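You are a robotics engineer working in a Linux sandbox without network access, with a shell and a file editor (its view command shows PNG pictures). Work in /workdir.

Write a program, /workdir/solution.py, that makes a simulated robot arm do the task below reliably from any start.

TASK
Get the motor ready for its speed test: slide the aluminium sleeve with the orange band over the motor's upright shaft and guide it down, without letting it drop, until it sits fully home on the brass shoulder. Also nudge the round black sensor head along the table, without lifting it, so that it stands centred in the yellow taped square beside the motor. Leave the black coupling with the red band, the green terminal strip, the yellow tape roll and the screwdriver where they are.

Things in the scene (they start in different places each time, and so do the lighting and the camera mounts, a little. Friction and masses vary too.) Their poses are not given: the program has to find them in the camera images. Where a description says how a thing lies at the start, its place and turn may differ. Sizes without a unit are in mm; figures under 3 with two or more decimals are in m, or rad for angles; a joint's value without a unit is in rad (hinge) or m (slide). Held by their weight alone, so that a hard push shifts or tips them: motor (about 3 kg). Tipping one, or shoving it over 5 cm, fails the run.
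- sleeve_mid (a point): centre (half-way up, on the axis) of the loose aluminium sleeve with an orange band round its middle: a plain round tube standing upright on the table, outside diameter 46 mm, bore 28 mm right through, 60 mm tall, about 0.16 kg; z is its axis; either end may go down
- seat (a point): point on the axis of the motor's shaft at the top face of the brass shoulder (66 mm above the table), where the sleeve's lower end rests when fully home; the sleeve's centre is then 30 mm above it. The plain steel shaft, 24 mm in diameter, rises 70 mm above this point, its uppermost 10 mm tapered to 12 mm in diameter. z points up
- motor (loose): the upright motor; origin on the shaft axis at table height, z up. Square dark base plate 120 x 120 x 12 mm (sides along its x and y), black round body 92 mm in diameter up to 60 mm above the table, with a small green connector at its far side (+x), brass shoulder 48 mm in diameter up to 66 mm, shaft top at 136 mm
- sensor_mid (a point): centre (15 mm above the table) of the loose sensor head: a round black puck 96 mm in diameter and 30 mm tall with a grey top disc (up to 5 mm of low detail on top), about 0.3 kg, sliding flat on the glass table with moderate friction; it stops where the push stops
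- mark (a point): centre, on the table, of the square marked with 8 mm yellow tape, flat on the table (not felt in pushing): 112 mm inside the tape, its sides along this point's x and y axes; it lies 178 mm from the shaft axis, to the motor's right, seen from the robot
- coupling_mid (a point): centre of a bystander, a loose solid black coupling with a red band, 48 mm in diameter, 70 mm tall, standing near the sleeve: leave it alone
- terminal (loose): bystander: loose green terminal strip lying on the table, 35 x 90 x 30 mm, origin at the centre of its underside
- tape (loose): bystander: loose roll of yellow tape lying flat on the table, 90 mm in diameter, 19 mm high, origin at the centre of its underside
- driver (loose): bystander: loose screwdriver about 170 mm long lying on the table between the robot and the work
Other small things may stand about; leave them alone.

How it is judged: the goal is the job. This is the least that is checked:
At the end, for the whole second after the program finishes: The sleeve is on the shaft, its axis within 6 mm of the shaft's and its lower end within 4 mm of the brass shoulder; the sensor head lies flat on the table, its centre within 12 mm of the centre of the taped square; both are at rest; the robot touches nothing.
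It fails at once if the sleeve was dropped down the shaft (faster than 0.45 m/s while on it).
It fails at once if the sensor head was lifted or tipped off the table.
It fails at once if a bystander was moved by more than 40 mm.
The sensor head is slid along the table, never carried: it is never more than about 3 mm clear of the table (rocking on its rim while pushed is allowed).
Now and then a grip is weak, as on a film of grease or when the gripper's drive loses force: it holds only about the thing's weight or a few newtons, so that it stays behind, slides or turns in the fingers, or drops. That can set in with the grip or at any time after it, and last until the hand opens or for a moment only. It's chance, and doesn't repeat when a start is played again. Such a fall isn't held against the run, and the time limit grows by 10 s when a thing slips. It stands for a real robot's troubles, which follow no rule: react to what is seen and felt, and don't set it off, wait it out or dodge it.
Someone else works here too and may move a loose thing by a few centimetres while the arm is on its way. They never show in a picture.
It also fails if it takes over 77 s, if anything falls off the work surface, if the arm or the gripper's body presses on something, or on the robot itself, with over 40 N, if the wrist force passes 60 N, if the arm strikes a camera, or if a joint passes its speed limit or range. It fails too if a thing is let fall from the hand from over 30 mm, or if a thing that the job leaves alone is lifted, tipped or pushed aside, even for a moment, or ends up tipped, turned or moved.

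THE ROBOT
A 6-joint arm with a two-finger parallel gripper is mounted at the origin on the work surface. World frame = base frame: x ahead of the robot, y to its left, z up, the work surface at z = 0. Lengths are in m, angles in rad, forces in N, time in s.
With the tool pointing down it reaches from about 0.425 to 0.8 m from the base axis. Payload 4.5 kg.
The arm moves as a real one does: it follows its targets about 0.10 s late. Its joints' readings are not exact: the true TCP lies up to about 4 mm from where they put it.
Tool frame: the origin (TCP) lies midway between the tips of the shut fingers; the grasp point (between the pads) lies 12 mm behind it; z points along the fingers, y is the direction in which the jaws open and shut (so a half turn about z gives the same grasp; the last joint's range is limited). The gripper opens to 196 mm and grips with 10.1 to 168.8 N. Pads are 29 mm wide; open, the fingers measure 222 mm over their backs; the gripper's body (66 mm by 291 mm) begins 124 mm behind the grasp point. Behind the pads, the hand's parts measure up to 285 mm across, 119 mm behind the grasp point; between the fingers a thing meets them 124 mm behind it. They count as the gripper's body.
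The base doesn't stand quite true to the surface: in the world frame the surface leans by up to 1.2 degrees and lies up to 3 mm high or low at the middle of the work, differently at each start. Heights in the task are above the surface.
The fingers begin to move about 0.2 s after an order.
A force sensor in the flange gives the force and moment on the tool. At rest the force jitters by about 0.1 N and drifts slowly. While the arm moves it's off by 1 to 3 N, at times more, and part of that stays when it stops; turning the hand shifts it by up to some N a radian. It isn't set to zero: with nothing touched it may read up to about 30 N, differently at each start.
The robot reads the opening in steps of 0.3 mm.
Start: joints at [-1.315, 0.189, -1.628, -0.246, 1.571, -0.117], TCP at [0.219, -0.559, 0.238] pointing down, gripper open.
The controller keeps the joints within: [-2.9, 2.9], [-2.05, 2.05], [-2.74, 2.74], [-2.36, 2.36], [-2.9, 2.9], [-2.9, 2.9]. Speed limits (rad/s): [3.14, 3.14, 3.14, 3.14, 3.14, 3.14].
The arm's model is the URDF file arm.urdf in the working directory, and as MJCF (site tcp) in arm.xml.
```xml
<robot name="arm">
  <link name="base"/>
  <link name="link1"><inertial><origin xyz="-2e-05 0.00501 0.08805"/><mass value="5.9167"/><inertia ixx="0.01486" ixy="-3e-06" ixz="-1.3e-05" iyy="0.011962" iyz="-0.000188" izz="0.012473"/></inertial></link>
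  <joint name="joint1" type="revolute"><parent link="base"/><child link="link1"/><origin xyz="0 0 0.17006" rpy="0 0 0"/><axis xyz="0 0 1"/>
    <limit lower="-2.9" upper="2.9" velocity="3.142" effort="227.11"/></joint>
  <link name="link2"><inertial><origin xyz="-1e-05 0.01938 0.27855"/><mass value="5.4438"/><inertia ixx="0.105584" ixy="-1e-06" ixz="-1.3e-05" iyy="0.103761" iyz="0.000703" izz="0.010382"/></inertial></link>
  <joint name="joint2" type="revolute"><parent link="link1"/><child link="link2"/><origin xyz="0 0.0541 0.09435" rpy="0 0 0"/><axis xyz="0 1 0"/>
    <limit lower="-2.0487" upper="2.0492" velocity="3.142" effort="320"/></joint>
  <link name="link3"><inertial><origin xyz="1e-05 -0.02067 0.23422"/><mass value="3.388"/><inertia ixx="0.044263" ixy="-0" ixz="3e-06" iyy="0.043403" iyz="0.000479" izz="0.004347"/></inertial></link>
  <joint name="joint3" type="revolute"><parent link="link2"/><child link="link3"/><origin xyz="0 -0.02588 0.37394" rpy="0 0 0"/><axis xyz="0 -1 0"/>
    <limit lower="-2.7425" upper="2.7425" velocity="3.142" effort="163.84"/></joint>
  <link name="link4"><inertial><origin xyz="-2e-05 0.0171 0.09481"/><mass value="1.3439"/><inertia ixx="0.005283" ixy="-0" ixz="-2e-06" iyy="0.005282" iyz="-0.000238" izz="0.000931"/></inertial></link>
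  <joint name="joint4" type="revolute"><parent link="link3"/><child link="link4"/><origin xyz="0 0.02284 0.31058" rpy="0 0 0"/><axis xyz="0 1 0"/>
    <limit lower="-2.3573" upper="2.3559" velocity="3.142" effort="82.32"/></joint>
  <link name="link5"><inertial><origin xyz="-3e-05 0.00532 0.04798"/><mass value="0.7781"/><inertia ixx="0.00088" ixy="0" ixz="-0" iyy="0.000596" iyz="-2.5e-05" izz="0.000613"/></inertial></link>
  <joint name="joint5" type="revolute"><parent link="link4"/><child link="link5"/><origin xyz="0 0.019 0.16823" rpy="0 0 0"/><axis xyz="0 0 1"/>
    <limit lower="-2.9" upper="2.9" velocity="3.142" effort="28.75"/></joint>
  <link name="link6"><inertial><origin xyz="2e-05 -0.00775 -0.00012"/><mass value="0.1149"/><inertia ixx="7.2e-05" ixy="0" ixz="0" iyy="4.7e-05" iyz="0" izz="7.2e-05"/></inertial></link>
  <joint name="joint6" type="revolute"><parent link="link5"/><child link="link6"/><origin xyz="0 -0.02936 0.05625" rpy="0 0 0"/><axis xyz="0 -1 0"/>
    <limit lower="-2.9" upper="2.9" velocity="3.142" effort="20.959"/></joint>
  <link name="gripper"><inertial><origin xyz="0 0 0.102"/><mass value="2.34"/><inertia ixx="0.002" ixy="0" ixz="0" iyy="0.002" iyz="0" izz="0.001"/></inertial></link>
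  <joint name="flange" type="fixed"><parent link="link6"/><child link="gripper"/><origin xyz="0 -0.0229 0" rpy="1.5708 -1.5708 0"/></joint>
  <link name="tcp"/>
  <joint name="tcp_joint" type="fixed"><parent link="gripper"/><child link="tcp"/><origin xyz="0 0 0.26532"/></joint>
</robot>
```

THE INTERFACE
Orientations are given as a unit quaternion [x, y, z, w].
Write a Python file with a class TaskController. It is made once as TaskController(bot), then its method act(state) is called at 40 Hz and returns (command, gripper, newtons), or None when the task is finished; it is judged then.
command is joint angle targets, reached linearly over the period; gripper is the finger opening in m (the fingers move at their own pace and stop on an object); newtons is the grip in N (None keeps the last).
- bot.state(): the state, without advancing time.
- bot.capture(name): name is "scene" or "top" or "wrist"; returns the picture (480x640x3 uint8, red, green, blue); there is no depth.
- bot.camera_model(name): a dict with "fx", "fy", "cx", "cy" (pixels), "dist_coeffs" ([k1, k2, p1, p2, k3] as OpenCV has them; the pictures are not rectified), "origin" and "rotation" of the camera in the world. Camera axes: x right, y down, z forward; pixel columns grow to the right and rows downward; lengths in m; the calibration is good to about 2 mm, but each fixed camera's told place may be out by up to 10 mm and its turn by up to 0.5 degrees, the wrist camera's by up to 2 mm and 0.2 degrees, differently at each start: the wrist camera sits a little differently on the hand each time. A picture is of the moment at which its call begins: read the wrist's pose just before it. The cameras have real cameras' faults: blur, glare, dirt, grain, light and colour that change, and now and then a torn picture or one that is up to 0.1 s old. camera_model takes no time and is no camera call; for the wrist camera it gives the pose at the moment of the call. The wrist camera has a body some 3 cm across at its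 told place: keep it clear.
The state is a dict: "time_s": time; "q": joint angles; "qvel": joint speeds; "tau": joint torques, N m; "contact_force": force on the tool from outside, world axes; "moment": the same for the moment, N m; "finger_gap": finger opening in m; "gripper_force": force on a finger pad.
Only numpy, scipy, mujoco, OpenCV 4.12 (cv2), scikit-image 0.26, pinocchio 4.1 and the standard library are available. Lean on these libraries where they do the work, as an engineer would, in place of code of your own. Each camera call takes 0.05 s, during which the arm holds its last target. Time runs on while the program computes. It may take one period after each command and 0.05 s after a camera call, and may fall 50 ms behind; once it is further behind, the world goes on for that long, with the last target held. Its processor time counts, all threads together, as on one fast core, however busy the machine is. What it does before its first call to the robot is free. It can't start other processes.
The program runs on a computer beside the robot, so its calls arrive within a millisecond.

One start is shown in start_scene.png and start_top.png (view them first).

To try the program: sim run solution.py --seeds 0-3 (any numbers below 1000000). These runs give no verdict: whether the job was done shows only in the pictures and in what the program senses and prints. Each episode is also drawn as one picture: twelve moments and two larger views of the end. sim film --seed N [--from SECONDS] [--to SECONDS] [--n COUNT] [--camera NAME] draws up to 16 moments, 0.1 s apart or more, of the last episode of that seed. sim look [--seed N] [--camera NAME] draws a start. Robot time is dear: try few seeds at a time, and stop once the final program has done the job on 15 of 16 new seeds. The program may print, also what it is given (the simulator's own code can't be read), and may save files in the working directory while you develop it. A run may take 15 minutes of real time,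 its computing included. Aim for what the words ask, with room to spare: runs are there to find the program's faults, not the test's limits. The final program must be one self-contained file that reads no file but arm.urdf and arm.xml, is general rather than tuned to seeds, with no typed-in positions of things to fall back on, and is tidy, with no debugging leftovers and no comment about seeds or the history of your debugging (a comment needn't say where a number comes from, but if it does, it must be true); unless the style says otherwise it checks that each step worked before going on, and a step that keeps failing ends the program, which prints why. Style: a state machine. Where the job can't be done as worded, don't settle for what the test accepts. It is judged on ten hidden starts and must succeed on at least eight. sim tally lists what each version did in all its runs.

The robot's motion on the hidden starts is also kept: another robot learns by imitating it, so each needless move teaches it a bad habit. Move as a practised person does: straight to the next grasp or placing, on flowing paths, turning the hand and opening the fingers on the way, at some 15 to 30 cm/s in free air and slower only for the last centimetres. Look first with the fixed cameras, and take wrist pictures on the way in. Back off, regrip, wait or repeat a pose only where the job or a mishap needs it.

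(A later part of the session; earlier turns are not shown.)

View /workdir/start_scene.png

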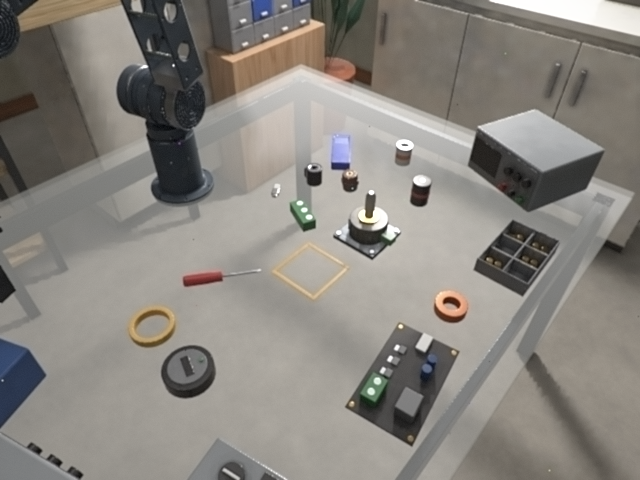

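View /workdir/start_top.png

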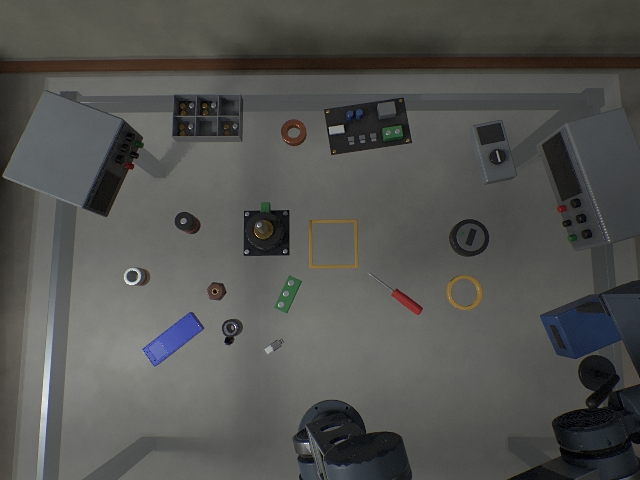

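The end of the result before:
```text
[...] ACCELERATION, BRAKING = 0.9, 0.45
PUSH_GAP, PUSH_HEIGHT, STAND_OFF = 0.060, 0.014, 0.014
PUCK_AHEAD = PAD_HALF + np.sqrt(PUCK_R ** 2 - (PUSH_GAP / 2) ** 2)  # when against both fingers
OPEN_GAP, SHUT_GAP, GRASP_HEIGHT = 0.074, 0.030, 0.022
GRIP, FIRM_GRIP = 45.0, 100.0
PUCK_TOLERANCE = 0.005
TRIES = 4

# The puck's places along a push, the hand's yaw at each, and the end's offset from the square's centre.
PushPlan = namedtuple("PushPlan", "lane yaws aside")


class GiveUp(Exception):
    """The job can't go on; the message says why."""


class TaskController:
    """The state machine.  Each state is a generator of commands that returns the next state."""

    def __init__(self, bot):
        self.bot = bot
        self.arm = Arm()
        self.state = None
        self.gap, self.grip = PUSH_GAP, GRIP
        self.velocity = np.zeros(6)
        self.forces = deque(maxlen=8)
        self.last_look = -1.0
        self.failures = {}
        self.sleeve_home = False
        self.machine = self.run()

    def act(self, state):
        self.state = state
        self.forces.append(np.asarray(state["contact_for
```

```bash
cd /workdir && sim run solution.py --seeds 208-215 2>&1 | tail -60; python -c "
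import cv2;print(cv2.imread('pics/film_89_200.png').shape)"
```

```bash
cd /workdir && tail -c +28900 solution.py | head -c 29000
```

```bash
cd /workdir && tail -c +57900 solution.py
```

View /workdir/pics/film_89_200.png

```text
seed 208: ran (16.5 s, 0.42 s of it while the program computed)
  peaks (forces smoothed over 0.04 s; joint_speed as a share of its limit): {'wrist_N': 6.48, 'joint_speed': 0.39}
  printed:
    Done: the sleeve is home and the sensor head is in its square.
seed 209: ran (15.48 s, 0.43 s of it while the program computed)
  peaks (forces smoothed over 0.04 s; joint_speed as a share of its limit): {'wrist_N': 5.83, 'joint_speed': 0.48}
  printed:
    Done: the sleeve is home and the sensor head is in its square.
seed 210: ran (14.87 s, 0.44 s of it while the program computed)
  peaks (forces smoothed over 0.04 s; joint_speed as a share of its limit): {'wrist_N': 9.46, 'joint_speed': 0.49}; upsets: ['sleeve was moved 23 mm at 6.7 s']
  printed:
    Done: the sleeve is home and the sensor head is in its square.
seed 211: ran (15.57 s, 0.42 s of it while the program computed)
  peaks (forces smoothed over 0.04 s; joint_speed as a share of its limit): {'wrist_N': 7.92, 'joint_speed': 0.42}; upsets: ['sleeve was moved 22 mm at 7.5 s']
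  printed:
    Done: the sleeve is home and the sensor head is in its square.
seed 212: ran (16.93 s, 0.41 s of it while the program computed)
  peaks (forces smoothed over 0.04 s; joint_speed as a share of its limit): {'wrist_N': 8.79, 'joint_speed': 0.55}
  printed:
    Done: the sleeve is home and the sensor head is in its square.
seed 213: ran (16.35 s, 0.4 s of it while the program computed)
  peaks (forces smoothed over 0.04 s; joint_speed as a share of its limit): {'wrist_N': 6.21, 'joint_speed': 0.36}
  printed:
    Done: the sleeve is home and the sensor head is in its square.
seed 214: ran (17.72 s, 0.42 s of it while the program computed)
  peaks (forces smoothed over 0.04 s; joint_speed as a share of its limit): {'wrist_N': 8.4, 'joint_speed': 0.53}; upsets: ['sleeve was moved 24 mm at 8.9 s']
  printed:
    Something lies in the square: aimed 5 mm off centre to spare it.
    Done: the sleeve is home and the sensor head is in its square.
seed 215: ran (16.92 s, 0.42 s of it while the program computed)
  peaks (forces smoothed over 0.04 s; joint_speed as a share of its limit): {'wrist_N': 6.92, 'joint_speed': 0.37}; upsets: ['sleeve was moved 25 mm at 7.7 s']
  printed:
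    Done: the sleeve is home and the sensor head is in its square.
seed 208 drawn, picture: /workdir/pics/film_97_208.png
seed 209 drawn, picture: /workdir/pics/film_97_209.png
seed 210 drawn, picture: /workdir/pics/film_97_210.png
seed 211 drawn, picture: /workdir/pics/film_97_211.png
seed 212 drawn, picture: /workdir/pics/film_97_212.png
seed 213 drawn, picture: /workdir/pics/film_97_213.png
seed 214 drawn, picture: /workdir/pics/film_97_214.png
seed 215 drawn, picture: /workdir/pics/film_97_215.png
8 run
(1125, 1200, 3)
```

```text
act(self, state):
        self.state = state
        self.forces.append(np.asarray(state["contact_force"]))
        return next(self.machine, None)

    def run(self):
        self.q = np.array(self.state["q"])
        place, turn = self.arm.tool(self.q)
        self.pose = hand_pose(place, np.arctan2(turn[1, 0], turn[0, 0]))
        self.clock = self.time
        step = self.survey
        try:
            while step:
                step = yield from step()
            print("Done: the sleeve is home and the sensor head is in its square.")
        except GiveUp as reason:
            print(f"Giving up in {step.__name__}: {reason}")

    def retry(self, why, step):
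        """Go on with `step` after a failure, unless that failure keeps coming."""
        self.failures[why] = self.failures.get(why, 0) + 1
        if self.failures[why] >= TRIES:
            raise GiveUp(f"{why} ({TRIES} times)")
        print(f"{self.time:.1f} s: {why}; going to {step.__name__}")
        return step

    # ------------------------------------------------------------------ moving

    @property
    def time(self):
        return self.state["time_s"]

    def tool(self):
        return self.arm.tool(self.state["q"])

    @staticmethod
    def toward(change, speed, passing=0.0):
        """Velocity that covers this change of pose and brakes to `passing` at its end."""
        distance = span(change)
        allowed = passing + np.sqrt(2 * BRAKING * distance + 0.055 ** 2) - 0.055
        return change * (min(speed, allowed) / max(distance, 1e-9))

    def command(self, velocity, before_picture=False):
        """Advance the hand's target, easing toward `velocity`.  The target stands still during a
        picture, so it runs half that time ahead before and catches up after."""
        until = self.time + PERIOD * (2 if before_picture else 1)
        periods = int(np.clip(round((until - self.clock) / PERIOD), 1, 2))
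        self.clock, step = until, np.zeros(6)
        for _ in range(periods):
            change = 0.55 * (velocity - self.velocity)
            self.velocity = self.velocity + change * min(1, ACCELERATION * PERIOD / max(span(change), 1e-9))
            step += self.velocity * PERIOD
        q, miss = self.arm.joints(self.pose + step, self.q)
        if miss > 0.02:
            raise GiveUp("the way leads out of the arm's reach")
        share = min(1, JOINT_SPEED * PERIOD * periods / max(np.abs(q - self.q).max(), 1e-9))
        self.pose, self.velocity = self.pose + share * step, share * self.velocity
        self.q = self.q + share * (q - self.q)
        return self.q, self.gap, self.grip

    def tick(self, velocity, look=None, every=0.3):
        """One period of motion, then a wrist picture for `look` if one is due."""
        due = look is not None and self.time - self.last_look >= every
        yield self.command(velocity, due)
        if due:
            self.last_look = self.time
            look(self.wrist_view())
            self.state = self.bot.state()

    def move(self, goal, speed=FAST, within=0.0007, passing=0.0, look=None, every=0.3, stop=None):
        """Head for a pose, which may be a function, until `within` it.  The hand keeps its
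        velocity, so that moves flow into each other.  Returns False if `stop` ended the move."""
        while True:
            change = (goal() if callable(goal) else goal) - self.pose
            if stop and stop():
                return False
            if span(change) <= within:
                return True
            yield from self.tick(self.toward(change, speed, passing), look, every)

    def wait(self, seconds, until=None):
        end = self.time + seconds
        while self.time < end - 1e-6 and not (until and until()):
            yield self.command(np.zeros(6))

    def halt(self):
        """Stop where the hand is now rather than where its target has got to."""
        self.pose[:3] = self.tool()[0]
        self.q = self.arm.joints(self.pose, self.q)[0]
        self.velocity[:] = 0

    def rise(self, height, **options):
        goal = self.pose.copy()
        goal[2] = max(goal[2], height)
        return (yield from self.move(goal, **options))

    def pass_shaft(self, goal, **options):
        """Hop over the motor's shaft if it stands in the way to the pose goal()."""
        start, way = self.pose.copy(), goal() - self.pose
        length = max(np.linalg.norm(way[:2]), 1e-6)
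        offset = self.motor.place[:2] - start[:2]
        along = offset @ way[:2] / length
        half_chord = np.sqrt(max(0.085 ** 2 - (offset @ offset - along ** 2), 0))
        if half_chord > 0 and -half_chord < along < length + half_chord:
            for distance in (along - half_chord, along + half_chord):
                via = start + way * np.clip(distance / length, 0, 1)
                via[2] = max(via[2], self.motor.place[2] + SHAFT_H + 0.035)
                yield from self.move(via, within=0.03, passing=0.2, **options)

    def come_down(self, goal, thing, gate, look, within):
        """Descend to goal(), but not below the height `gate` over the thing's foot before the
        hand is lined up with a fresh sighting.  Returns None, or what went wrong."""
        thing.steady_sightings = 0
        deadline = self.time + 3.5
        zero = np.median(self.forces, axis=0)
        while True:
            change = goal() - self.pose
            if span(change) <= within:
                return None
            level, floor = change * [1, 1, 0, 1, 1, 1], thing.place[2] + gate
            above_gate = self.pose[2] > floor - 0.003
            if above_gate:
                zero = np.median(self.forces, axis=0)
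                lined_up = span(level) < 0.003 + 0.3 * max(self.pose[2] - floor, 0)
                if not (thing.steady_sightings and lined_up):
                    change[2] = floor - self.pose[2]
                if self.time > deadline:
                    return "not seen"
            elif self.forces[-1][2] - zero[2] > 7:
                self.halt()
                yield from self.rise(floor + 0.02, speed=NEAR, within=0.01)
                return "bumped"
            velocity = self.toward(level, FAST) + self.toward(change * [0, 0, 1, 0, 0, 0], NEAR)
            yield from self.tick(velocity, look if above_gate else None, 0.2)

    # ------------------------------------------------------------------ looking

    def fixed_view(self, name):
        camera = self.bot.camera_model(name)
        return View(self.bot.capture(name), camera)

    def wrist_view(self):
        self.state = self.bot.state()
        view = self.fixed_view("wrist")
        view.clear[HAND_ROW:] = 0
        return view

    def sight(self, thing, view, reach=0.055):
        """Look for a thing in a wrist view and update its estimate; returns the fit or None."""
        place, turn = self.tool()
        for side in (-1, 1):
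            view.cover(place + finger_corners(self.state["finger_gap"], (side,), (0, FINGER_LEN)) @ turn.T)
        fit = thing.measure(view, reach)
        if fit:
            twist = self.arm.jacobian() @ self.state["qvel"]
            thing.update(fit, twist[:3] + np.cross(twist[3:], fit.place - place))
        return fit

    def see_puck(self, view):
        puck = self.sight(self.puck, view)
        view.cover(cylinder(self.puck.place, PUCK_R, DISC_H))
        mark = self.sight(self.mark, view, 0.03)
        if mark:
            self.clutter.shift = (self.mark.place - self.surveyed_mark) * [1, 1, 0]
        return puck, mark

    def see_held_sleeve(self, view):
        place, turn = self.tool()
        self.hold.measure(view, place, turn)
        if self.hold.slipped:
            self.grip = FIRM_GRIP
        view.cover(cylinder(place + turn @ self.hold.foot, SLEEVE_R, SLEEVE_H, turn @ self.hold.turn))

    def see_sleeve_and_motor(self, view):
        self.see_held_sleeve(view)
        self.sight(self.motor, view, 0.045)

    # ------------------------------------------------------------------ states: the layout

    def survey(self):
        """Find everything with the fixed cameras."""
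        views = [self.fixed_view("top"), self.fixed_view("scene")]
        motor_score, motor, motor_yaw = locate_motor(views)
        scores = {"motor": motor_score}
        if motor_score > 0.45:
            scores["taped square"], mark, mark_yaw = locate_mark(views, motor)
            beside = lambda place: np.linalg.norm(place - motor) > PLATE_HALF + SLEEVE_R
            scores["sensor head"], puck = locate(views, PUCK, beside)[0]
            scores["sleeve"], sleeve = locate(views, SLEEVE, beside)[0]
        missing = [name for name, score in scores.items() if score <= 0.45]
        if missing:
            yield from self.wait(0.2)
            return self.retry(f"the fixed cameras don't show the {missing[0]}", self.survey)
        self.motor = Thing(MOTOR, LEANING, motor, motor_yaw)
        self.mark = Thing(MARK, ANGULAR, mark, mark_yaw)
        self.puck = Thing(PUCK, ROUND, puck)
        self.sleeve = Thing(SLEEVE, ROUND, sleeve)
        self.surveyed_mark = mark
        self.clutter = Clutter(views[0])
        self.clutter.drop_convex(cylinder(puck, PUCK_R + 0.008, DISC_H))
        self.clutter.drop_convex(cylinder(sleeve, SLEEVE_R + 0.008, SLEEVE_H))
        self.clutter.drop_tape(mark, mark_yaw)
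        self.state = self.bot.state()
        self.clock = self.time
        return self.reach_puck

    # ------------------------------------------------------------------ states: the sensor head

    def plan_push(self):
        """The straightest push that keeps the fingers and the puck clear of other things.  The
        puck stays between the two fingertips as long as they face roughly the way it goes."""
        start, margin = self.puck.place, 0.016
        asides = np.vstack([np.zeros(3)] + [ring(radius, 0, 1, RED, 12)[:, :3] for radius in (0.0025, 0.005)])
        room = np.minimum(self.clutter.distance(self.mark.place + asides), PUCK_R + 0.003)
        aside = asides[np.argmax(room - 0.3 * np.linalg.norm(asides, axis=1))]
        way = self.mark.place + aside - start
        s = np.linspace(0, 1, 25)[:, None]
        options = []
        for swing, lead in [(0, 0.5)] + list(product(np.r_[-1.5:0:0.3, 0.3:1.6:0.3], (0.25, 0.5))):
            bend = lead * turn_z(swing) @ way       # middle point of a Bezier curve
            lane = start + 2 * s * (1 - s) * bend + s ** 2 * way
            tangent = (1 - 2 * s) * bend + s * way
            room = self.clutter.distance(lane) - PUCK_R
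            wanted = np.minimum(margin, np.minimum(*(
                room[i] + 0.2 * np.linalg.norm(lane - lane[i], axis=1) for i in (0, -1))))
            lane_cost = np.max(wanted - room, initial=0) + 0.008 * abs(swing) * (0.75 + lead)
            for skew, turns in product((0, -0.15, 0.15, -0.3, 0.3, -0.45, 0.45), (-1, 0, 1)):
                yaws = np.unwrap(np.arctan2(tangent[:, 1], tangent[:, 0])) + skew + 2 * np.pi * turns
                if np.abs(yaws).max() > 4:
                    continue
                forward = np.c_[np.cos(yaws), np.sin(yaws), 0 * yaws]
                hand = lane - PUCK_AHEAD * forward
                hand[0] -= STAND_OFF * forward[0]
                if self.arm.can_face(hand.T, yaws).all():
                    corners = finger_corners(PUSH_GAP)[:, None]
                    fingers = hand + corners[..., :1] * forward + corners[..., 1:2] * np.cross(UP, forward)
                    cost = lane_cost + max(0, margin - self.clutter.room(fingers)) + 0.008 * abs(skew)
                    options.append((cost, PushPlan(lane, yaws, aside)))
        if not options:
            raise GiveUp("the hand can't get behind the sensor head")
        return min(options, key=lambda option: option[0])[1]

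    def reach_puck(self):
        """Come down behind the puck, the camera facing it and the square."""
        self.gap = PUSH_GAP
        self.push_plan, planned_for = self.plan_push(), self.puck.place

        def look(view):
            nonlocal planned_for
            self.see_puck(view)
            if np.linalg.norm((self.puck.place - planned_for)[:2]) > 0.012:
                self.push_plan, planned_for = self.plan_push(), self.puck.place

        def behind(height=PUSH_HEIGHT):
            yaw = self.push_plan.yaws[0]
            return hand_pose(self.puck.place - (PUCK_AHEAD + STAND_OFF) * heading(yaw) + height * UP, yaw)

        above = lambda: behind(0.11)
        yield from self.pass_shaft(above)
        yield from self.move(above, within=0.14)
        yield from self.move(above, within=0.035, look=look)
        trouble = yield from self.come_down(behind, self.puck, DISC_H + 0.017, look, within=0.006)
        if trouble:
            return self.retry(f"sensor head {trouble} on the way down", self.find_puck)
        return self.push_puck

    def push_puck(self):
        """Push the puck between two fingertips until it is at the square's centre."""
        lane, yaws, aside = self.push_plan
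        start = self.puck.place
        ahead = deque([PUCK_AHEAD * X], maxlen=3)       # the puck in the hand's level frame
        lost = False

        def expect_puck():
            place, turn = self.tool()
            level = turn_z(np.arctan2(turn[1, 0], turn[0, 0]))
            self.puck.place = place + level @ np.median(ahead, axis=0) - PUSH_HEIGHT * UP
            self.puck.forget_place()
            return place, level

        def look(view):
            nonlocal lost
            place, level = expect_puck()
            in_contact = (self.puck.place - start) @ heading(yaws[0]) > 0.004
            puck, _ = self.see_puck(view)
            if puck and in_contact:
                seen = level.T @ (puck.place - place) * [1, 1, 0]
                lost = np.linalg.norm(seen - PUCK_AHEAD * X) > 0.015
                ahead.append(seen)

        def at(i):
            share = i / (len(lane) - 1)
            place = lane[i] + (1 - share) * (start - lane[0]) + share * (self.mark.place + aside - lane[-1])
            return hand_pose(place - turn_z(yaws[i]) @ np.median(ahead, axis=0) + PUSH_HEIGHT * UP, yaws[i])

        zero, last = np.median(self.forces, axis=0), len(lane) - 1
        stop = lambda: lost or np.linalg.norm(self.forces[-1] - zero) > 12
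        pushed = True
        for i in range(1, last):
            if pushed and span(at(last) - at(i)) > 0.02:
                pushed = yield from self.move(partial(at, i), PUSH, 0.016, PUSH, look, 0.7, stop)
        pushed = pushed and (yield from self.move(partial(at, last), 0.6 * PUSH, 0.0007, 0, look, 0.25, stop))
        if pushed:
            yield from self.wait(LAG)
        else:
            self.halt()
        if aside.any():
            print(f"Something lies in the square: aimed {1000 * np.linalg.norm(aside):.0f} mm off centre to spare it.")
        expect_puck()
        return self.leave_puck

    def leave_puck(self):
        """Draw back and up, checking the puck against the square on the way."""
        misses = []

        def look(view):
            self.puck.forget_place()
            puck, mark = self.see_puck(view)
            if puck and mark:
                misses.append(self.off_centre(puck.place - mark.place))

        back = self.pose - hand_pose(0.016 * heading(self.pose[3]), 0)
        yield from self.move(back + hand_pose(0.008 * UP, 0), NEAR, within=0.010, passing=0.05)
        yield from self.move(back + hand_pose(0.085 * UP, 0), within=0.035, passing=0.15, look=look, every=0.2)
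        if not misses:
            return self.retry("sensor head not seen after the push", self.find_puck)
        return self.judge_puck(np.mean(misses))

    def off_centre(self, offset):
        return np.linalg.norm((offset - self.push_plan.aside)[:2])

    def judge_puck(self, miss):
        """The state that follows when the puck is this far from its place."""
        if miss > PUCK_TOLERANCE:
            return self.retry("the sensor head is off centre", self.reach_puck)
        return None if self.sleeve_home else self.reach_sleeve

    def puck_offset(self, view, reach):
        """The puck's place relative to the square in a fixed camera's view, or None."""
        puck = Thing(PUCK, ON_TABLE, self.puck.place).measure(view, reach)
        if puck:
            view.cover(cylinder(puck.place, PUCK_R, DISC_H))
            mark = Thing(MARK, ON_TABLE, self.mark.place, self.mark.yaw).measure(view, 0.025)
            if mark:
                return (puck.place - mark.place) * [1, 1, 0]
        return None

    def find_puck(self):
        """Rise and look for a puck that isn't where it was expected."""
        yield from self.rise(self.puck.place[2] + 0.17, within=0.002)
        yield from self.wait(2 * LAG)
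        self.puck.forget_place()
        if not self.sight(self.puck, self.wrist_view(), 0.15):
            offsets = (self.puck_offset(self.fixed_view(name), 0.2) for name in ("top", "scene"))
            offset = next((offset for offset in offsets if offset is not None), None)
            if offset is None:
                return self.retry("the sensor head can't be seen", self.find_puck)
            self.puck.place = self.mark.place + offset
        return self.judge_puck(self.off_centre(self.puck.place - self.mark.place))

    # ------------------------------------------------------------------ states: the sleeve

    def plan_grasp(self):
        """The yaw nearest to the present one that leaves the open fingers room."""
        options = []
        for yaw in self.pose[3] + np.radians(np.arange(-180, 181, 7.5)):
            if self.arm.can_face(self.sleeve.place, yaw) and self.arm.can_face(self.motor.place, yaw):
                room = self.clutter.room(self.sleeve.place + finger_corners(OPEN_GAP) @ turn_z(yaw).T)
                options.append((min(room, 0.028) - 0.006 * abs(yaw - self.pose[3]), yaw))
        return max(options)[1]

    def reach_sleeve(self):
        """Go to the sleeve, seeing the motor on the way, and bring the fingers down round it."""
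        self.gap, self.grip = OPEN_GAP, GRIP
        yaw, planned_for = self.plan_grasp(), self.sleeve.place

        def look(view):
            nonlocal yaw, planned_for
            self.sight(self.sleeve, view, 0.07)
            if np.linalg.norm((self.sleeve.place - planned_for)[:2]) > 0.012:
                yaw, planned_for = self.plan_grasp(), self.sleeve.place

        around = lambda height=GRASP_HEIGHT: hand_pose(self.sleeve.place + height * UP, yaw)
        above = lambda: around(0.15)
        if span((around() - self.pose) * [1, 1, 0, 1, 1, 1]) > 0.03:
            yield from self.rise(self.sleeve.place[2] + 0.09, within=0.03, passing=0.15)
            yield from self.pass_shaft(above, look=lambda view: self.sight(self.motor, view), every=0.6)
            yield from self.move(above, within=0.14)
            yield from self.move(above, within=0.03, look=look)
        trouble = yield from self.come_down(around, self.sleeve, SLEEVE_H + 0.02, look, within=0.006)
        if trouble:
            return self.retry(f"sleeve {trouble} on the way down", self.find_sleeve)
        self.gap = SHUT_GAP
        yield from self.move(around, NEAR)
        self.carry_yaw = yaw
        return self.grip_sleeve

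    def holding(self):
        return abs(self.state["finger_gap"] - 2 * SLEEVE_R) < 0.004

    def firm(self):
        return self.state["gripper_force"] > 0.6 * GRIP

    def grip_sleeve(self):
        """Close the fingers and see that they press firmly on something as thick as the sleeve."""
        self.gap, self.grip = SHUT_GAP, GRIP
        yield from self.wait(0.7, lambda: self.holding() and self.firm())
        if not self.holding():
            return self.retry("the fingers didn't close on the sleeve", self.find_sleeve)
        if not self.firm():
            step = self.retry("the grip is weak", self.grip_sleeve)
            yield from self.open_fingers()
            return step
        middle, pitch = (SLEEVE_H / 2, 0.0) if self.sleeve.shape is SLEEVE else (SLEEVE_R, -LEAN)
        place, turn = self.tool()
        self.hold = Hold(turn.T @ (self.sleeve.place + middle * UP - place), pitch)
        self.picked_at = self.pose.copy()
        self.see_held_sleeve(self.wrist_view())
        self.last_look = self.time
        return self.lift_sleeve

    def lift_sleeve(self):
        """Lift the sleeve clear of its neighbours, watching that it comes along."""
        slipping = lambda: self.hold.slipped or not self.holding()
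        if (yield from self.rise(self.pose[2] + 0.115, within=0.035, passing=0.15,
                                 look=self.see_held_sleeve, every=0.2, stop=slipping)):
            return self.carry_sleeve
        return self.retry("the sleeve slipped while being lifted", self.put_back)

    def put_back(self):
        """Lower a slipping sleeve until the table takes its weight, so as to grip it anew."""
        self.halt()
        yield from self.wait(LAG)
        if self.holding():
            self.see_held_sleeve(self.wrist_view())
            place, turn = self.tool()
            lowest = cylinder(place + turn @ self.hold.foot, SLEEVE_R, SLEEVE_H, turn @ self.hold.turn)[:, 2].min()
            near = self.pose.copy()
            near[2] = max(place[2] - lowest + self.sleeve.place[2] + 0.008, self.picked_at[2])
            yield from self.move(near, NEAR, 0.003, FEEL, stop=lambda: not self.holding())
            zero = np.median(self.forces, axis=0)
            landed = lambda: self.forces[-1][2] - zero[2] > 5 or not self.holding()
            yield from self.move(self.picked_at, 1.5 * FEEL, stop=landed)
            self.halt()
        return self.regrip

    def regrip(self):
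        """Open the fingers and take the sleeve again if it stands just under them."""
        yield from self.open_fingers()
        yield from self.wait(LAG)
        self.sleeve.forget_place()
        if self.sleeve.shape is not SLEEVE or not self.sight(self.sleeve, self.wrist_view(), 0.012):
            return self.find_sleeve
        around = hand_pose(self.sleeve.place + GRASP_HEIGHT * UP, self.carry_yaw)
        if np.linalg.norm((around - self.pose)[:2]) > 0.008:
            return self.find_sleeve
        zero = np.median(self.forces, axis=0)
        if (yield from self.move(around, NEAR, 0.002, stop=lambda: self.forces[-1][2] - zero[2] > 8)):
            return self.grip_sleeve
        self.halt()
        return self.find_sleeve

    def holding_pose(self, foot, axis, yaw, hold):
        """Hand pose that puts the held sleeve's foot at `foot`, with its axis along `axis`."""
        pose = hand_pose(np.zeros(3), yaw)
        held_axis = hand_turn(pose) @ hold.turn[:, 2]
        pose[4:] = (unit(np.cross(held_axis, axis)) * np.arccos(np.clip(held_axis @ axis, -1, 1)))[:2]
        pose[:3] = foot - hand_turn(pose) @ hold.foot
        return pose

    def over_shaft(self, height):
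        """Hand pose that lines the held sleeve up with the shaft, its foot `height` over the table."""
        axis = self.motor.turn[:, 2]
        return self.holding_pose(self.motor.place + height * axis, axis, self.carry_yaw, self.hold)

    def carry_sleeve(self):
        """Take the sleeve over the shaft, allowing for any slip that the camera sees."""
        lost = lambda: not self.holding()
        short = hand_pose(0.05 * unit((self.motor.place - self.sleeve.place) * [1, 1, 0]), 0)
        carried = yield from self.move(lambda: self.over_shaft(SHAFT_H + 0.035) - short, FAST, 0.025, 0.15,
                                       self.see_held_sleeve, 0.45, lost)
        carried = carried and (yield from self.move(lambda: self.over_shaft(SHAFT_H + 0.03), FAST, 0.015, 0,
                                                    self.see_sleeve_and_motor, 0.25, lost))
        return self.line_up if carried else self.retry("the sleeve slipped out", self.find_sleeve)

    def line_up(self):
        """Sink toward the shaft's tip until fresh pictures agree that the sleeve is over it."""
        self.motor.steady_sightings = 0
        deadline = self.time + 2.5
        while self.holding():
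            change = self.over_shaft(SHAFT_H + 0.004) - self.pose
            level = change * [1, 1, 0, 1, 1, 1]
            if self.motor.steady_sightings >= 2 and span(level) < 0.0012 and change[2] > -0.008:
                return self.slide_on
            if self.time > deadline:
                return self.retry("the motor can't be seen under the sleeve", self.look_at_motor)
            velocity = self.toward(level, FAST) + self.toward(change - level, 0.05)
            yield from self.tick(velocity, self.see_sleeve_and_motor, 0.2)
        return self.retry("the sleeve slipped out", self.find_sleeve)

    def look_at_motor(self):
        """Draw the sleeve aside, so that the camera has the whole motor in view."""
        aside = self.over_shaft(SHAFT_H + 0.04) - hand_pose(0.07 * heading(self.carry_yaw), 0)
        yield from self.rise(aside[2], within=0.015)
        yield from self.move(aside, within=0.002)
        yield from self.wait(2 * LAG)
        self.motor.forget_place()
        self.sight(self.motor, self.wrist_view(), 0.08)
        yield from self.move(lambda: self.over_shaft(SHAFT_H + 0.03), within=0.015)
        return self.line_up

    def slide_on(self):
        """Guide the sleeve down the shaft, giving way to side forces, until the shoulder stops it."""
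        axis = self.motor.turn[:, 2]
        zero = np.median(self.forces, axis=0)
        deadline = self.time + 7.0
        while self.time < deadline:
            if not self.holding():
                self.halt()
                return self.retry("the sleeve slipped out", self.find_sleeve)
            place, turn = self.tool()
            height = (place + turn @ self.hold.foot - self.motor.place) @ axis
            force = np.mean(list(self.forces)[-2:], axis=0) - zero
            side = force * [1, 1, 0]
            fingers_at_seat = place[2] < self.motor.place[2] + SEAT_H + 0.006
            if fingers_at_seat or (height < SEAT_H + 0.008 and force[2] > 4 + 0.4 * np.linalg.norm(side)):
                self.halt()
                return self.release
            if force[2] > max(12, 1.5 * np.linalg.norm(side)) or np.linalg.norm(force) > 25:
                break
            speed = 0.045 if height > SHAFT_H - 0.012 else np.clip(4 * (height - SEAT_H - 0.006), FEEL, SLIDE)
            speed *= np.clip(1.25 - force[2] / 12, 0.1, 1)
            give = 0.0015 * unit(side) * np.clip(np.linalg.norm(side) - 1.5, 0, 10)
            yield self.command(hand_pose(give - speed * axis, 0))
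        self.halt()
        return self.check_stop

    def check_stop(self):
        """The sleeve has stopped early: either it has slid in the fingers and is home, or it is caught."""
        yield from self.wait(2 * LAG)
        view = self.wrist_view()
        home = self.seated(view)
        self.see_held_sleeve(view)
        place, turn = self.tool()
        if home or (place + turn @ self.hold.foot - self.motor.place)[2] < SEAT_H + 0.012:
            return self.release
        step = self.retry("the sleeve caught on the shaft", self.line_up)
        yield from self.rise(self.over_shaft(SHAFT_H + 0.025)[2], speed=SLIDE, within=0.005)
        return step

    def open_fingers(self, width=2 * SLEEVE_R):
        self.gap = max(OPEN_GAP, width + 0.02)
        yield from self.wait(0.7, lambda: self.state["finger_gap"] > width + 0.008)

    def release(self):
        """Let go and rise clear of the shaft."""
        yield from self.open_fingers()
        yield from self.rise(self.motor.place[2] + SHAFT_H + 0.025, speed=0.2, within=0.004)
        return self.check_sleeve

    def seated(self, view, camera_error=0.0):
        """Whether this view shows the sleeve on the shoulder, and not just the bare brass ring."""
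        seat, slack = self.motor.place + SEAT_H * self.motor.turn[:, 2], 0.007 + camera_error
        place = view.search(SLEEVE.flat, seat, slack)[0][1]
        fit = view.fit(SLEEVE, place, self.motor.turn, ON_TABLE if camera_error else ROUND, (3, 2))
        face = fit.place + ring((BORE_R + FACE_R) / 2, SLEEVE_H, 1, RED)[:, :3]
        colour = np.median(view.sample(view.channels, view.project(face))[0], axis=0)
        in_place = np.linalg.norm((fit.place - seat)[:2]) < slack and fit.place[2] < seat[2] + 0.01
        return fit.quality > 0.45 and in_place and colour[WARM] < 0.33 * colour[RED]

    def check_sleeve(self):
        """See that the sleeve stands on the shoulder."""
        for name in ("wrist", "wrist", "top", "scene"):
            yield from self.wait(LAG)
            view, camera_error = (self.wrist_view(), 0.0) if name == "wrist" else (self.fixed_view(name), 0.015)
            if self.seated(view, camera_error):
                return self.check_puck
        return self.retry("the sleeve isn't seen on the shoulder", self.find_sleeve)

    def check_puck(self):
        """See that the puck has stayed in its square meanwhile."""
        self.sleev
```

```text
e_home = True
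        misses = []
        for name in ("top", "scene"):
            offset = self.puck_offset(self.fixed_view(name), 0.06)
            yield from self.wait(PERIOD)
            if offset is not None:
                if self.off_centre(offset) < PUCK_TOLERANCE + 0.002:
                    return None
                misses.append(offset)
        if not misses:
            print("The fixed cameras can't see the sensor head now; it was centred after the push.")
            return None
        self.puck.place = self.mark.place + misses[0]
        self.puck.forget_place()
        return self.retry("the sensor head has been moved", self.reach_puck)

    # ------------------------------------------------------------------ states: after a slip

    def spot_sleeve(self, view, centre, reach):
        """The sleeve as a Thing, standing or lying where the table was free before, or None."""
        free = lambda place: (self.clutter.room(place) > 0.004
                              and np.linalg.norm((place - self.puck.place)[:2]) > PUCK_R + 0.015)
        view.cover(cylinder(self.motor.place, BODY_R, SEAT_H))
        found = []
        for shape, spread, yaws in ((SLEEVE, ON_TABLE, (0.0,)), (LYING_SLEEVE, ROLLED, HALF_TURN)):
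            for score, place, yaw in view.search(shape.flat, centre, reach, yaws, count=4):
                if score > 0.4 and free(place):
                    fit = view.fit(shape, place, turn_z(yaw), spread, (3, 2))
                    if fit.quality > 0.55 and score + fit.quality > 1.15:
                        thing = Thing(shape, ROUND if shape is SLEEVE else ROLLED, fit.place)
                        thing.turn = fit.turn
                        found.append((score + fit.quality, thing))
        return max(found, key=lambda match: match[0])[1] if found else None

    def find_sleeve(self):
        """Open the hand and see where the sleeve has come to rest."""
        table = (self.sleeve.place[2] + self.motor.place[2]) / 2
        over_motor = np.linalg.norm(self.pose[:2] - self.motor.place[:2]) < 0.07
        yield from self.open_fingers()
        yield from self.rise(table + (SHAFT_H + 0.025 if over_motor else SLEEVE_H + 0.04), within=0.004)
        yield from self.wait(0.3)
        view = self.wrist_view()
        if self.seated(view):
            return self.check_puck
        sleeve = self.spot_sleeve(view, np.r_[self.pose[:2], table], 0.2)
        for name in ("top", "scene"):
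            if not sleeve:
                yield from self.wait(PERIOD)
                sleeve = self.spot_sleeve(self.fixed_view(name), WORK_CENTRE + table * UP, WORK_HALF + 0.05)
        if not sleeve:
            return self.retry("the sleeve can't be seen", self.clear_view)
        self.sleeve = sleeve
        return self.reach_sleeve if sleeve.shape is SLEEVE else self.reach_fallen_sleeve

    def clear_view(self):
        """Take the arm out of the top camera's way, to where the wrist camera faces the motor."""
        side = heading(np.arctan2(self.motor.place[1], self.motor.place[0]) - np.pi / 2)
        yield from self.rise(0.2, within=0.03)
        yield from self.move(hand_pose(self.motor.place + 0.2 * side + 0.24 * UP, np.pi / 2), within=0.002)
        return self.find_sleeve

    def plan_leaning_grasp(self, place, lying_yaw):
        """The hand pose that grips a sleeve lying here with the hand leaning, so that leaning as
        far the other way stands it upright, and the yaw for the shaft; None if there's no room."""
        hold = Hold(-PAD_DEPTH * UP, -LEAN)
        under_body = np.array([[x, y, 0] for x in np.linspace(-0.15, -0.06, 4) for y in np.linspace(-0.15, 0.15, 16)])
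        for yaw in sorted(lying_yaw + np.pi * np.arange(-2, 3), key=lambda a: abs(a - self.pose[3])):
            grasp = hand_pose(np.zeros(3), yaw, LEAN * heading(yaw - np.pi / 2))
            grasp[:3] = place + (SLEEVE_R + 0.004) * UP + hand_turn(grasp) @ (PAD_DEPTH * UP)
            lifted = grasp + hand_pose(0.15 * UP, 0)
            fingers = grasp[:3] + finger_corners(OPEN_GAP, depths=np.arange(0, 0.1, 0.02)) @ hand_turn(grasp).T
            if (self.clutter.room(fingers) < 0.005
                    or np.linalg.norm((fingers - self.puck.place)[:, :2], axis=1).min() < PUCK_R + 0.005
                    or self.clutter.room(place + under_body @ turn_z(yaw).T, bulky_only=True) < 0.012
                    or not self.arm.can_follow([self.pose, lifted, grasp], self.q)):
                continue
            for carry_yaw in yaw + np.radians([0, 30, -30, 60, -60, 90, -90, 135, -135]):
                ends = [self.holding_pose(self.motor.place + height * UP, UP, carry_yaw, hold)
                        for height in (SHAFT_H + 0.04, SEAT_H)]
                if self.arm.can_follow([self.pose, lifted] + ends, self.q):
                    return grasp, carry_yaw
        return None

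    def reach_fallen_sleeve(self):
        """Measure the lying sleeve from above, once it has stopped rolling."""
        self.gap, self.grip = OPEN_GAP, GRIP
        yaw = self.pose[3] if self.arm.can_face(self.sleeve.place, self.pose[3]) else 0.0
        above = lambda: hand_pose(self.sleeve.place - 0.02 * heading(yaw) + (SHAFT_H + 0.035) * UP, yaw)
        look = lambda view: self.sight(self.sleeve, view)
        yield from self.rise(above()[2], within=0.03)
        yield from self.move(above, within=0.06)
        yield from self.move(above, within=0.01, look=look)
        self.sleeve.steady_sightings, deadline = 0, self.time + 3.0
        while self.sleeve.steady_sightings < 2:
            if self.time > deadline:
                return self.retry("the fallen sleeve isn't seen from above", self.find_sleeve)
            yield from self.tick(self.toward(above() - self.pose, NEAR), look, 0.25)
        self.leaning_grasp = self.plan_leaning_grasp(self.sleeve.place, self.sleeve.yaw)
        if self.leaning_grasp:
            return self.pick_fallen_sleeve
        return self.retry("the fallen sleeve has no room round it", self.move_fallen_sleeve)

    def lower_gently(self, goal, bump=7.0):
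        """Come down on a pose from above; returns False if something stops the hand first."""
        yield from self.move(goal + hand_pose(0.015 * UP, 0), NEAR, 0.055, NEAR)
        zero = np.median(self.forces, axis=0)
        stopped = lambda: self.forces[-1][2] - zero[2] > bump
        arrived = yield from self.move(goal + hand_pose(0.008 * UP, 0), 0.6 * NEAR, 0.002, FEEL, stop=stopped)
        arrived = arrived and (yield from self.move(goal, 1.5 * FEEL, 0.001, stop=stopped))
        if not arrived:
            self.halt()
        return arrived

    def pick_fallen_sleeve(self):
        """Grip the lying sleeve with the hand leaning."""
        grasp, self.carry_yaw = self.leaning_grasp
        yield from self.move(grasp + hand_pose(0.15 * UP, 0), within=0.012)
        if not (yield from self.lower_gently(grasp)):
            return self.retry("the hand bumped on the way to the fallen sleeve", self.find_sleeve)
        return self.grip_sleeve

    def plan_move(self):
        """Hand poses to take the lying sleeve from above and to lay it on open table, the width
        gripped, and the sleeve's yaw there."""
        options = []
        for quarter in range(-4, 5):
            yaw, width = self.sleeve.yaw + quarter * np.pi / 2, (2 * SLEEVE_R, SLEEVE_H)[quarter % 2]
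            if self.arm.can_face(self.sleeve.place, yaw):
                room = self.clutter.room(self.sleeve.place + finger_corners(width + 0.018) @ turn_z(yaw).T)
                options.append((min(room, 0.015) - 0.001 * abs(yaw - self.pose[3]), room, yaw, width))
        _, room, yaw, width = max(options)
        if room <= 0:
            raise GiveUp("the fallen sleeve lies where the fingers can't get round it")
        spots = [radius * heading(bearing) + self.sleeve.place[2] * UP
                 for radius in np.arange(0.48, 0.72, 0.03) for bearing in np.arange(-0.8, 0.9, 0.06)]
        for spot in sorted(spots, key=lambda spot: np.linalg.norm(spot - self.sleeve.place)):
            if self.clutter.room(spot) > 0.075 and np.linalg.norm(spot - self.puck.place) > PUCK_R + 0.075:
                for turn in np.radians([0, 30, -30, 60, -60, 90]):
                    if self.arm.can_face(spot, yaw + turn) and self.plan_leaning_grasp(spot, self.sleeve.yaw + turn):
                        return (hand_pose(self.sleeve.place + 0.016 * UP, yaw),
                                hand_pose(spot + 0.016 * UP, yaw + turn), width, self.sleeve.yaw + turn)
        raise GiveUp("there is no open place to lay the fallen sleeve")

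    def move_fallen_sleeve(self):
        """Take the lying sleeve with the fingers straight down and lay it where the hand can lean."""
        pick, lay, width, lying_yaw = self.plan_move()
        lift = hand_pose(0.155 * UP, 0)
        lost = lambda: abs(self.state["finger_gap"] - width) > 0.004
        self.gap = width + 0.018
        yield from self.move(pick + lift, within=0.008)
        if not (yield from self.lower_gently(pick)):
            return self.retry("the hand bumped on the way to the fallen sleeve", self.find_sleeve)
        self.gap = SHUT_GAP
        yield from self.wait(0.7, self.firm)
        moved = yield from self.move(pick + lift, FAST, 0.03, 0.1, stop=lost)
        moved = moved and (yield from self.move(lay + lift, FAST, 0.02, stop=lost))
        if not moved:
            return self.retry("the sleeve slipped out", self.find_sleeve)
        yield from self.lower_gently(lay - hand_pose(0.008 * UP, 0), bump=5.0)
        yield from self.open_fingers(width)
        self.sleeve = Thing(LYING_SLEEVE, ROLLED, lay[:3] - 0.016 * UP, lying_yaw)
        return self.reach_fallen_sleeve
```

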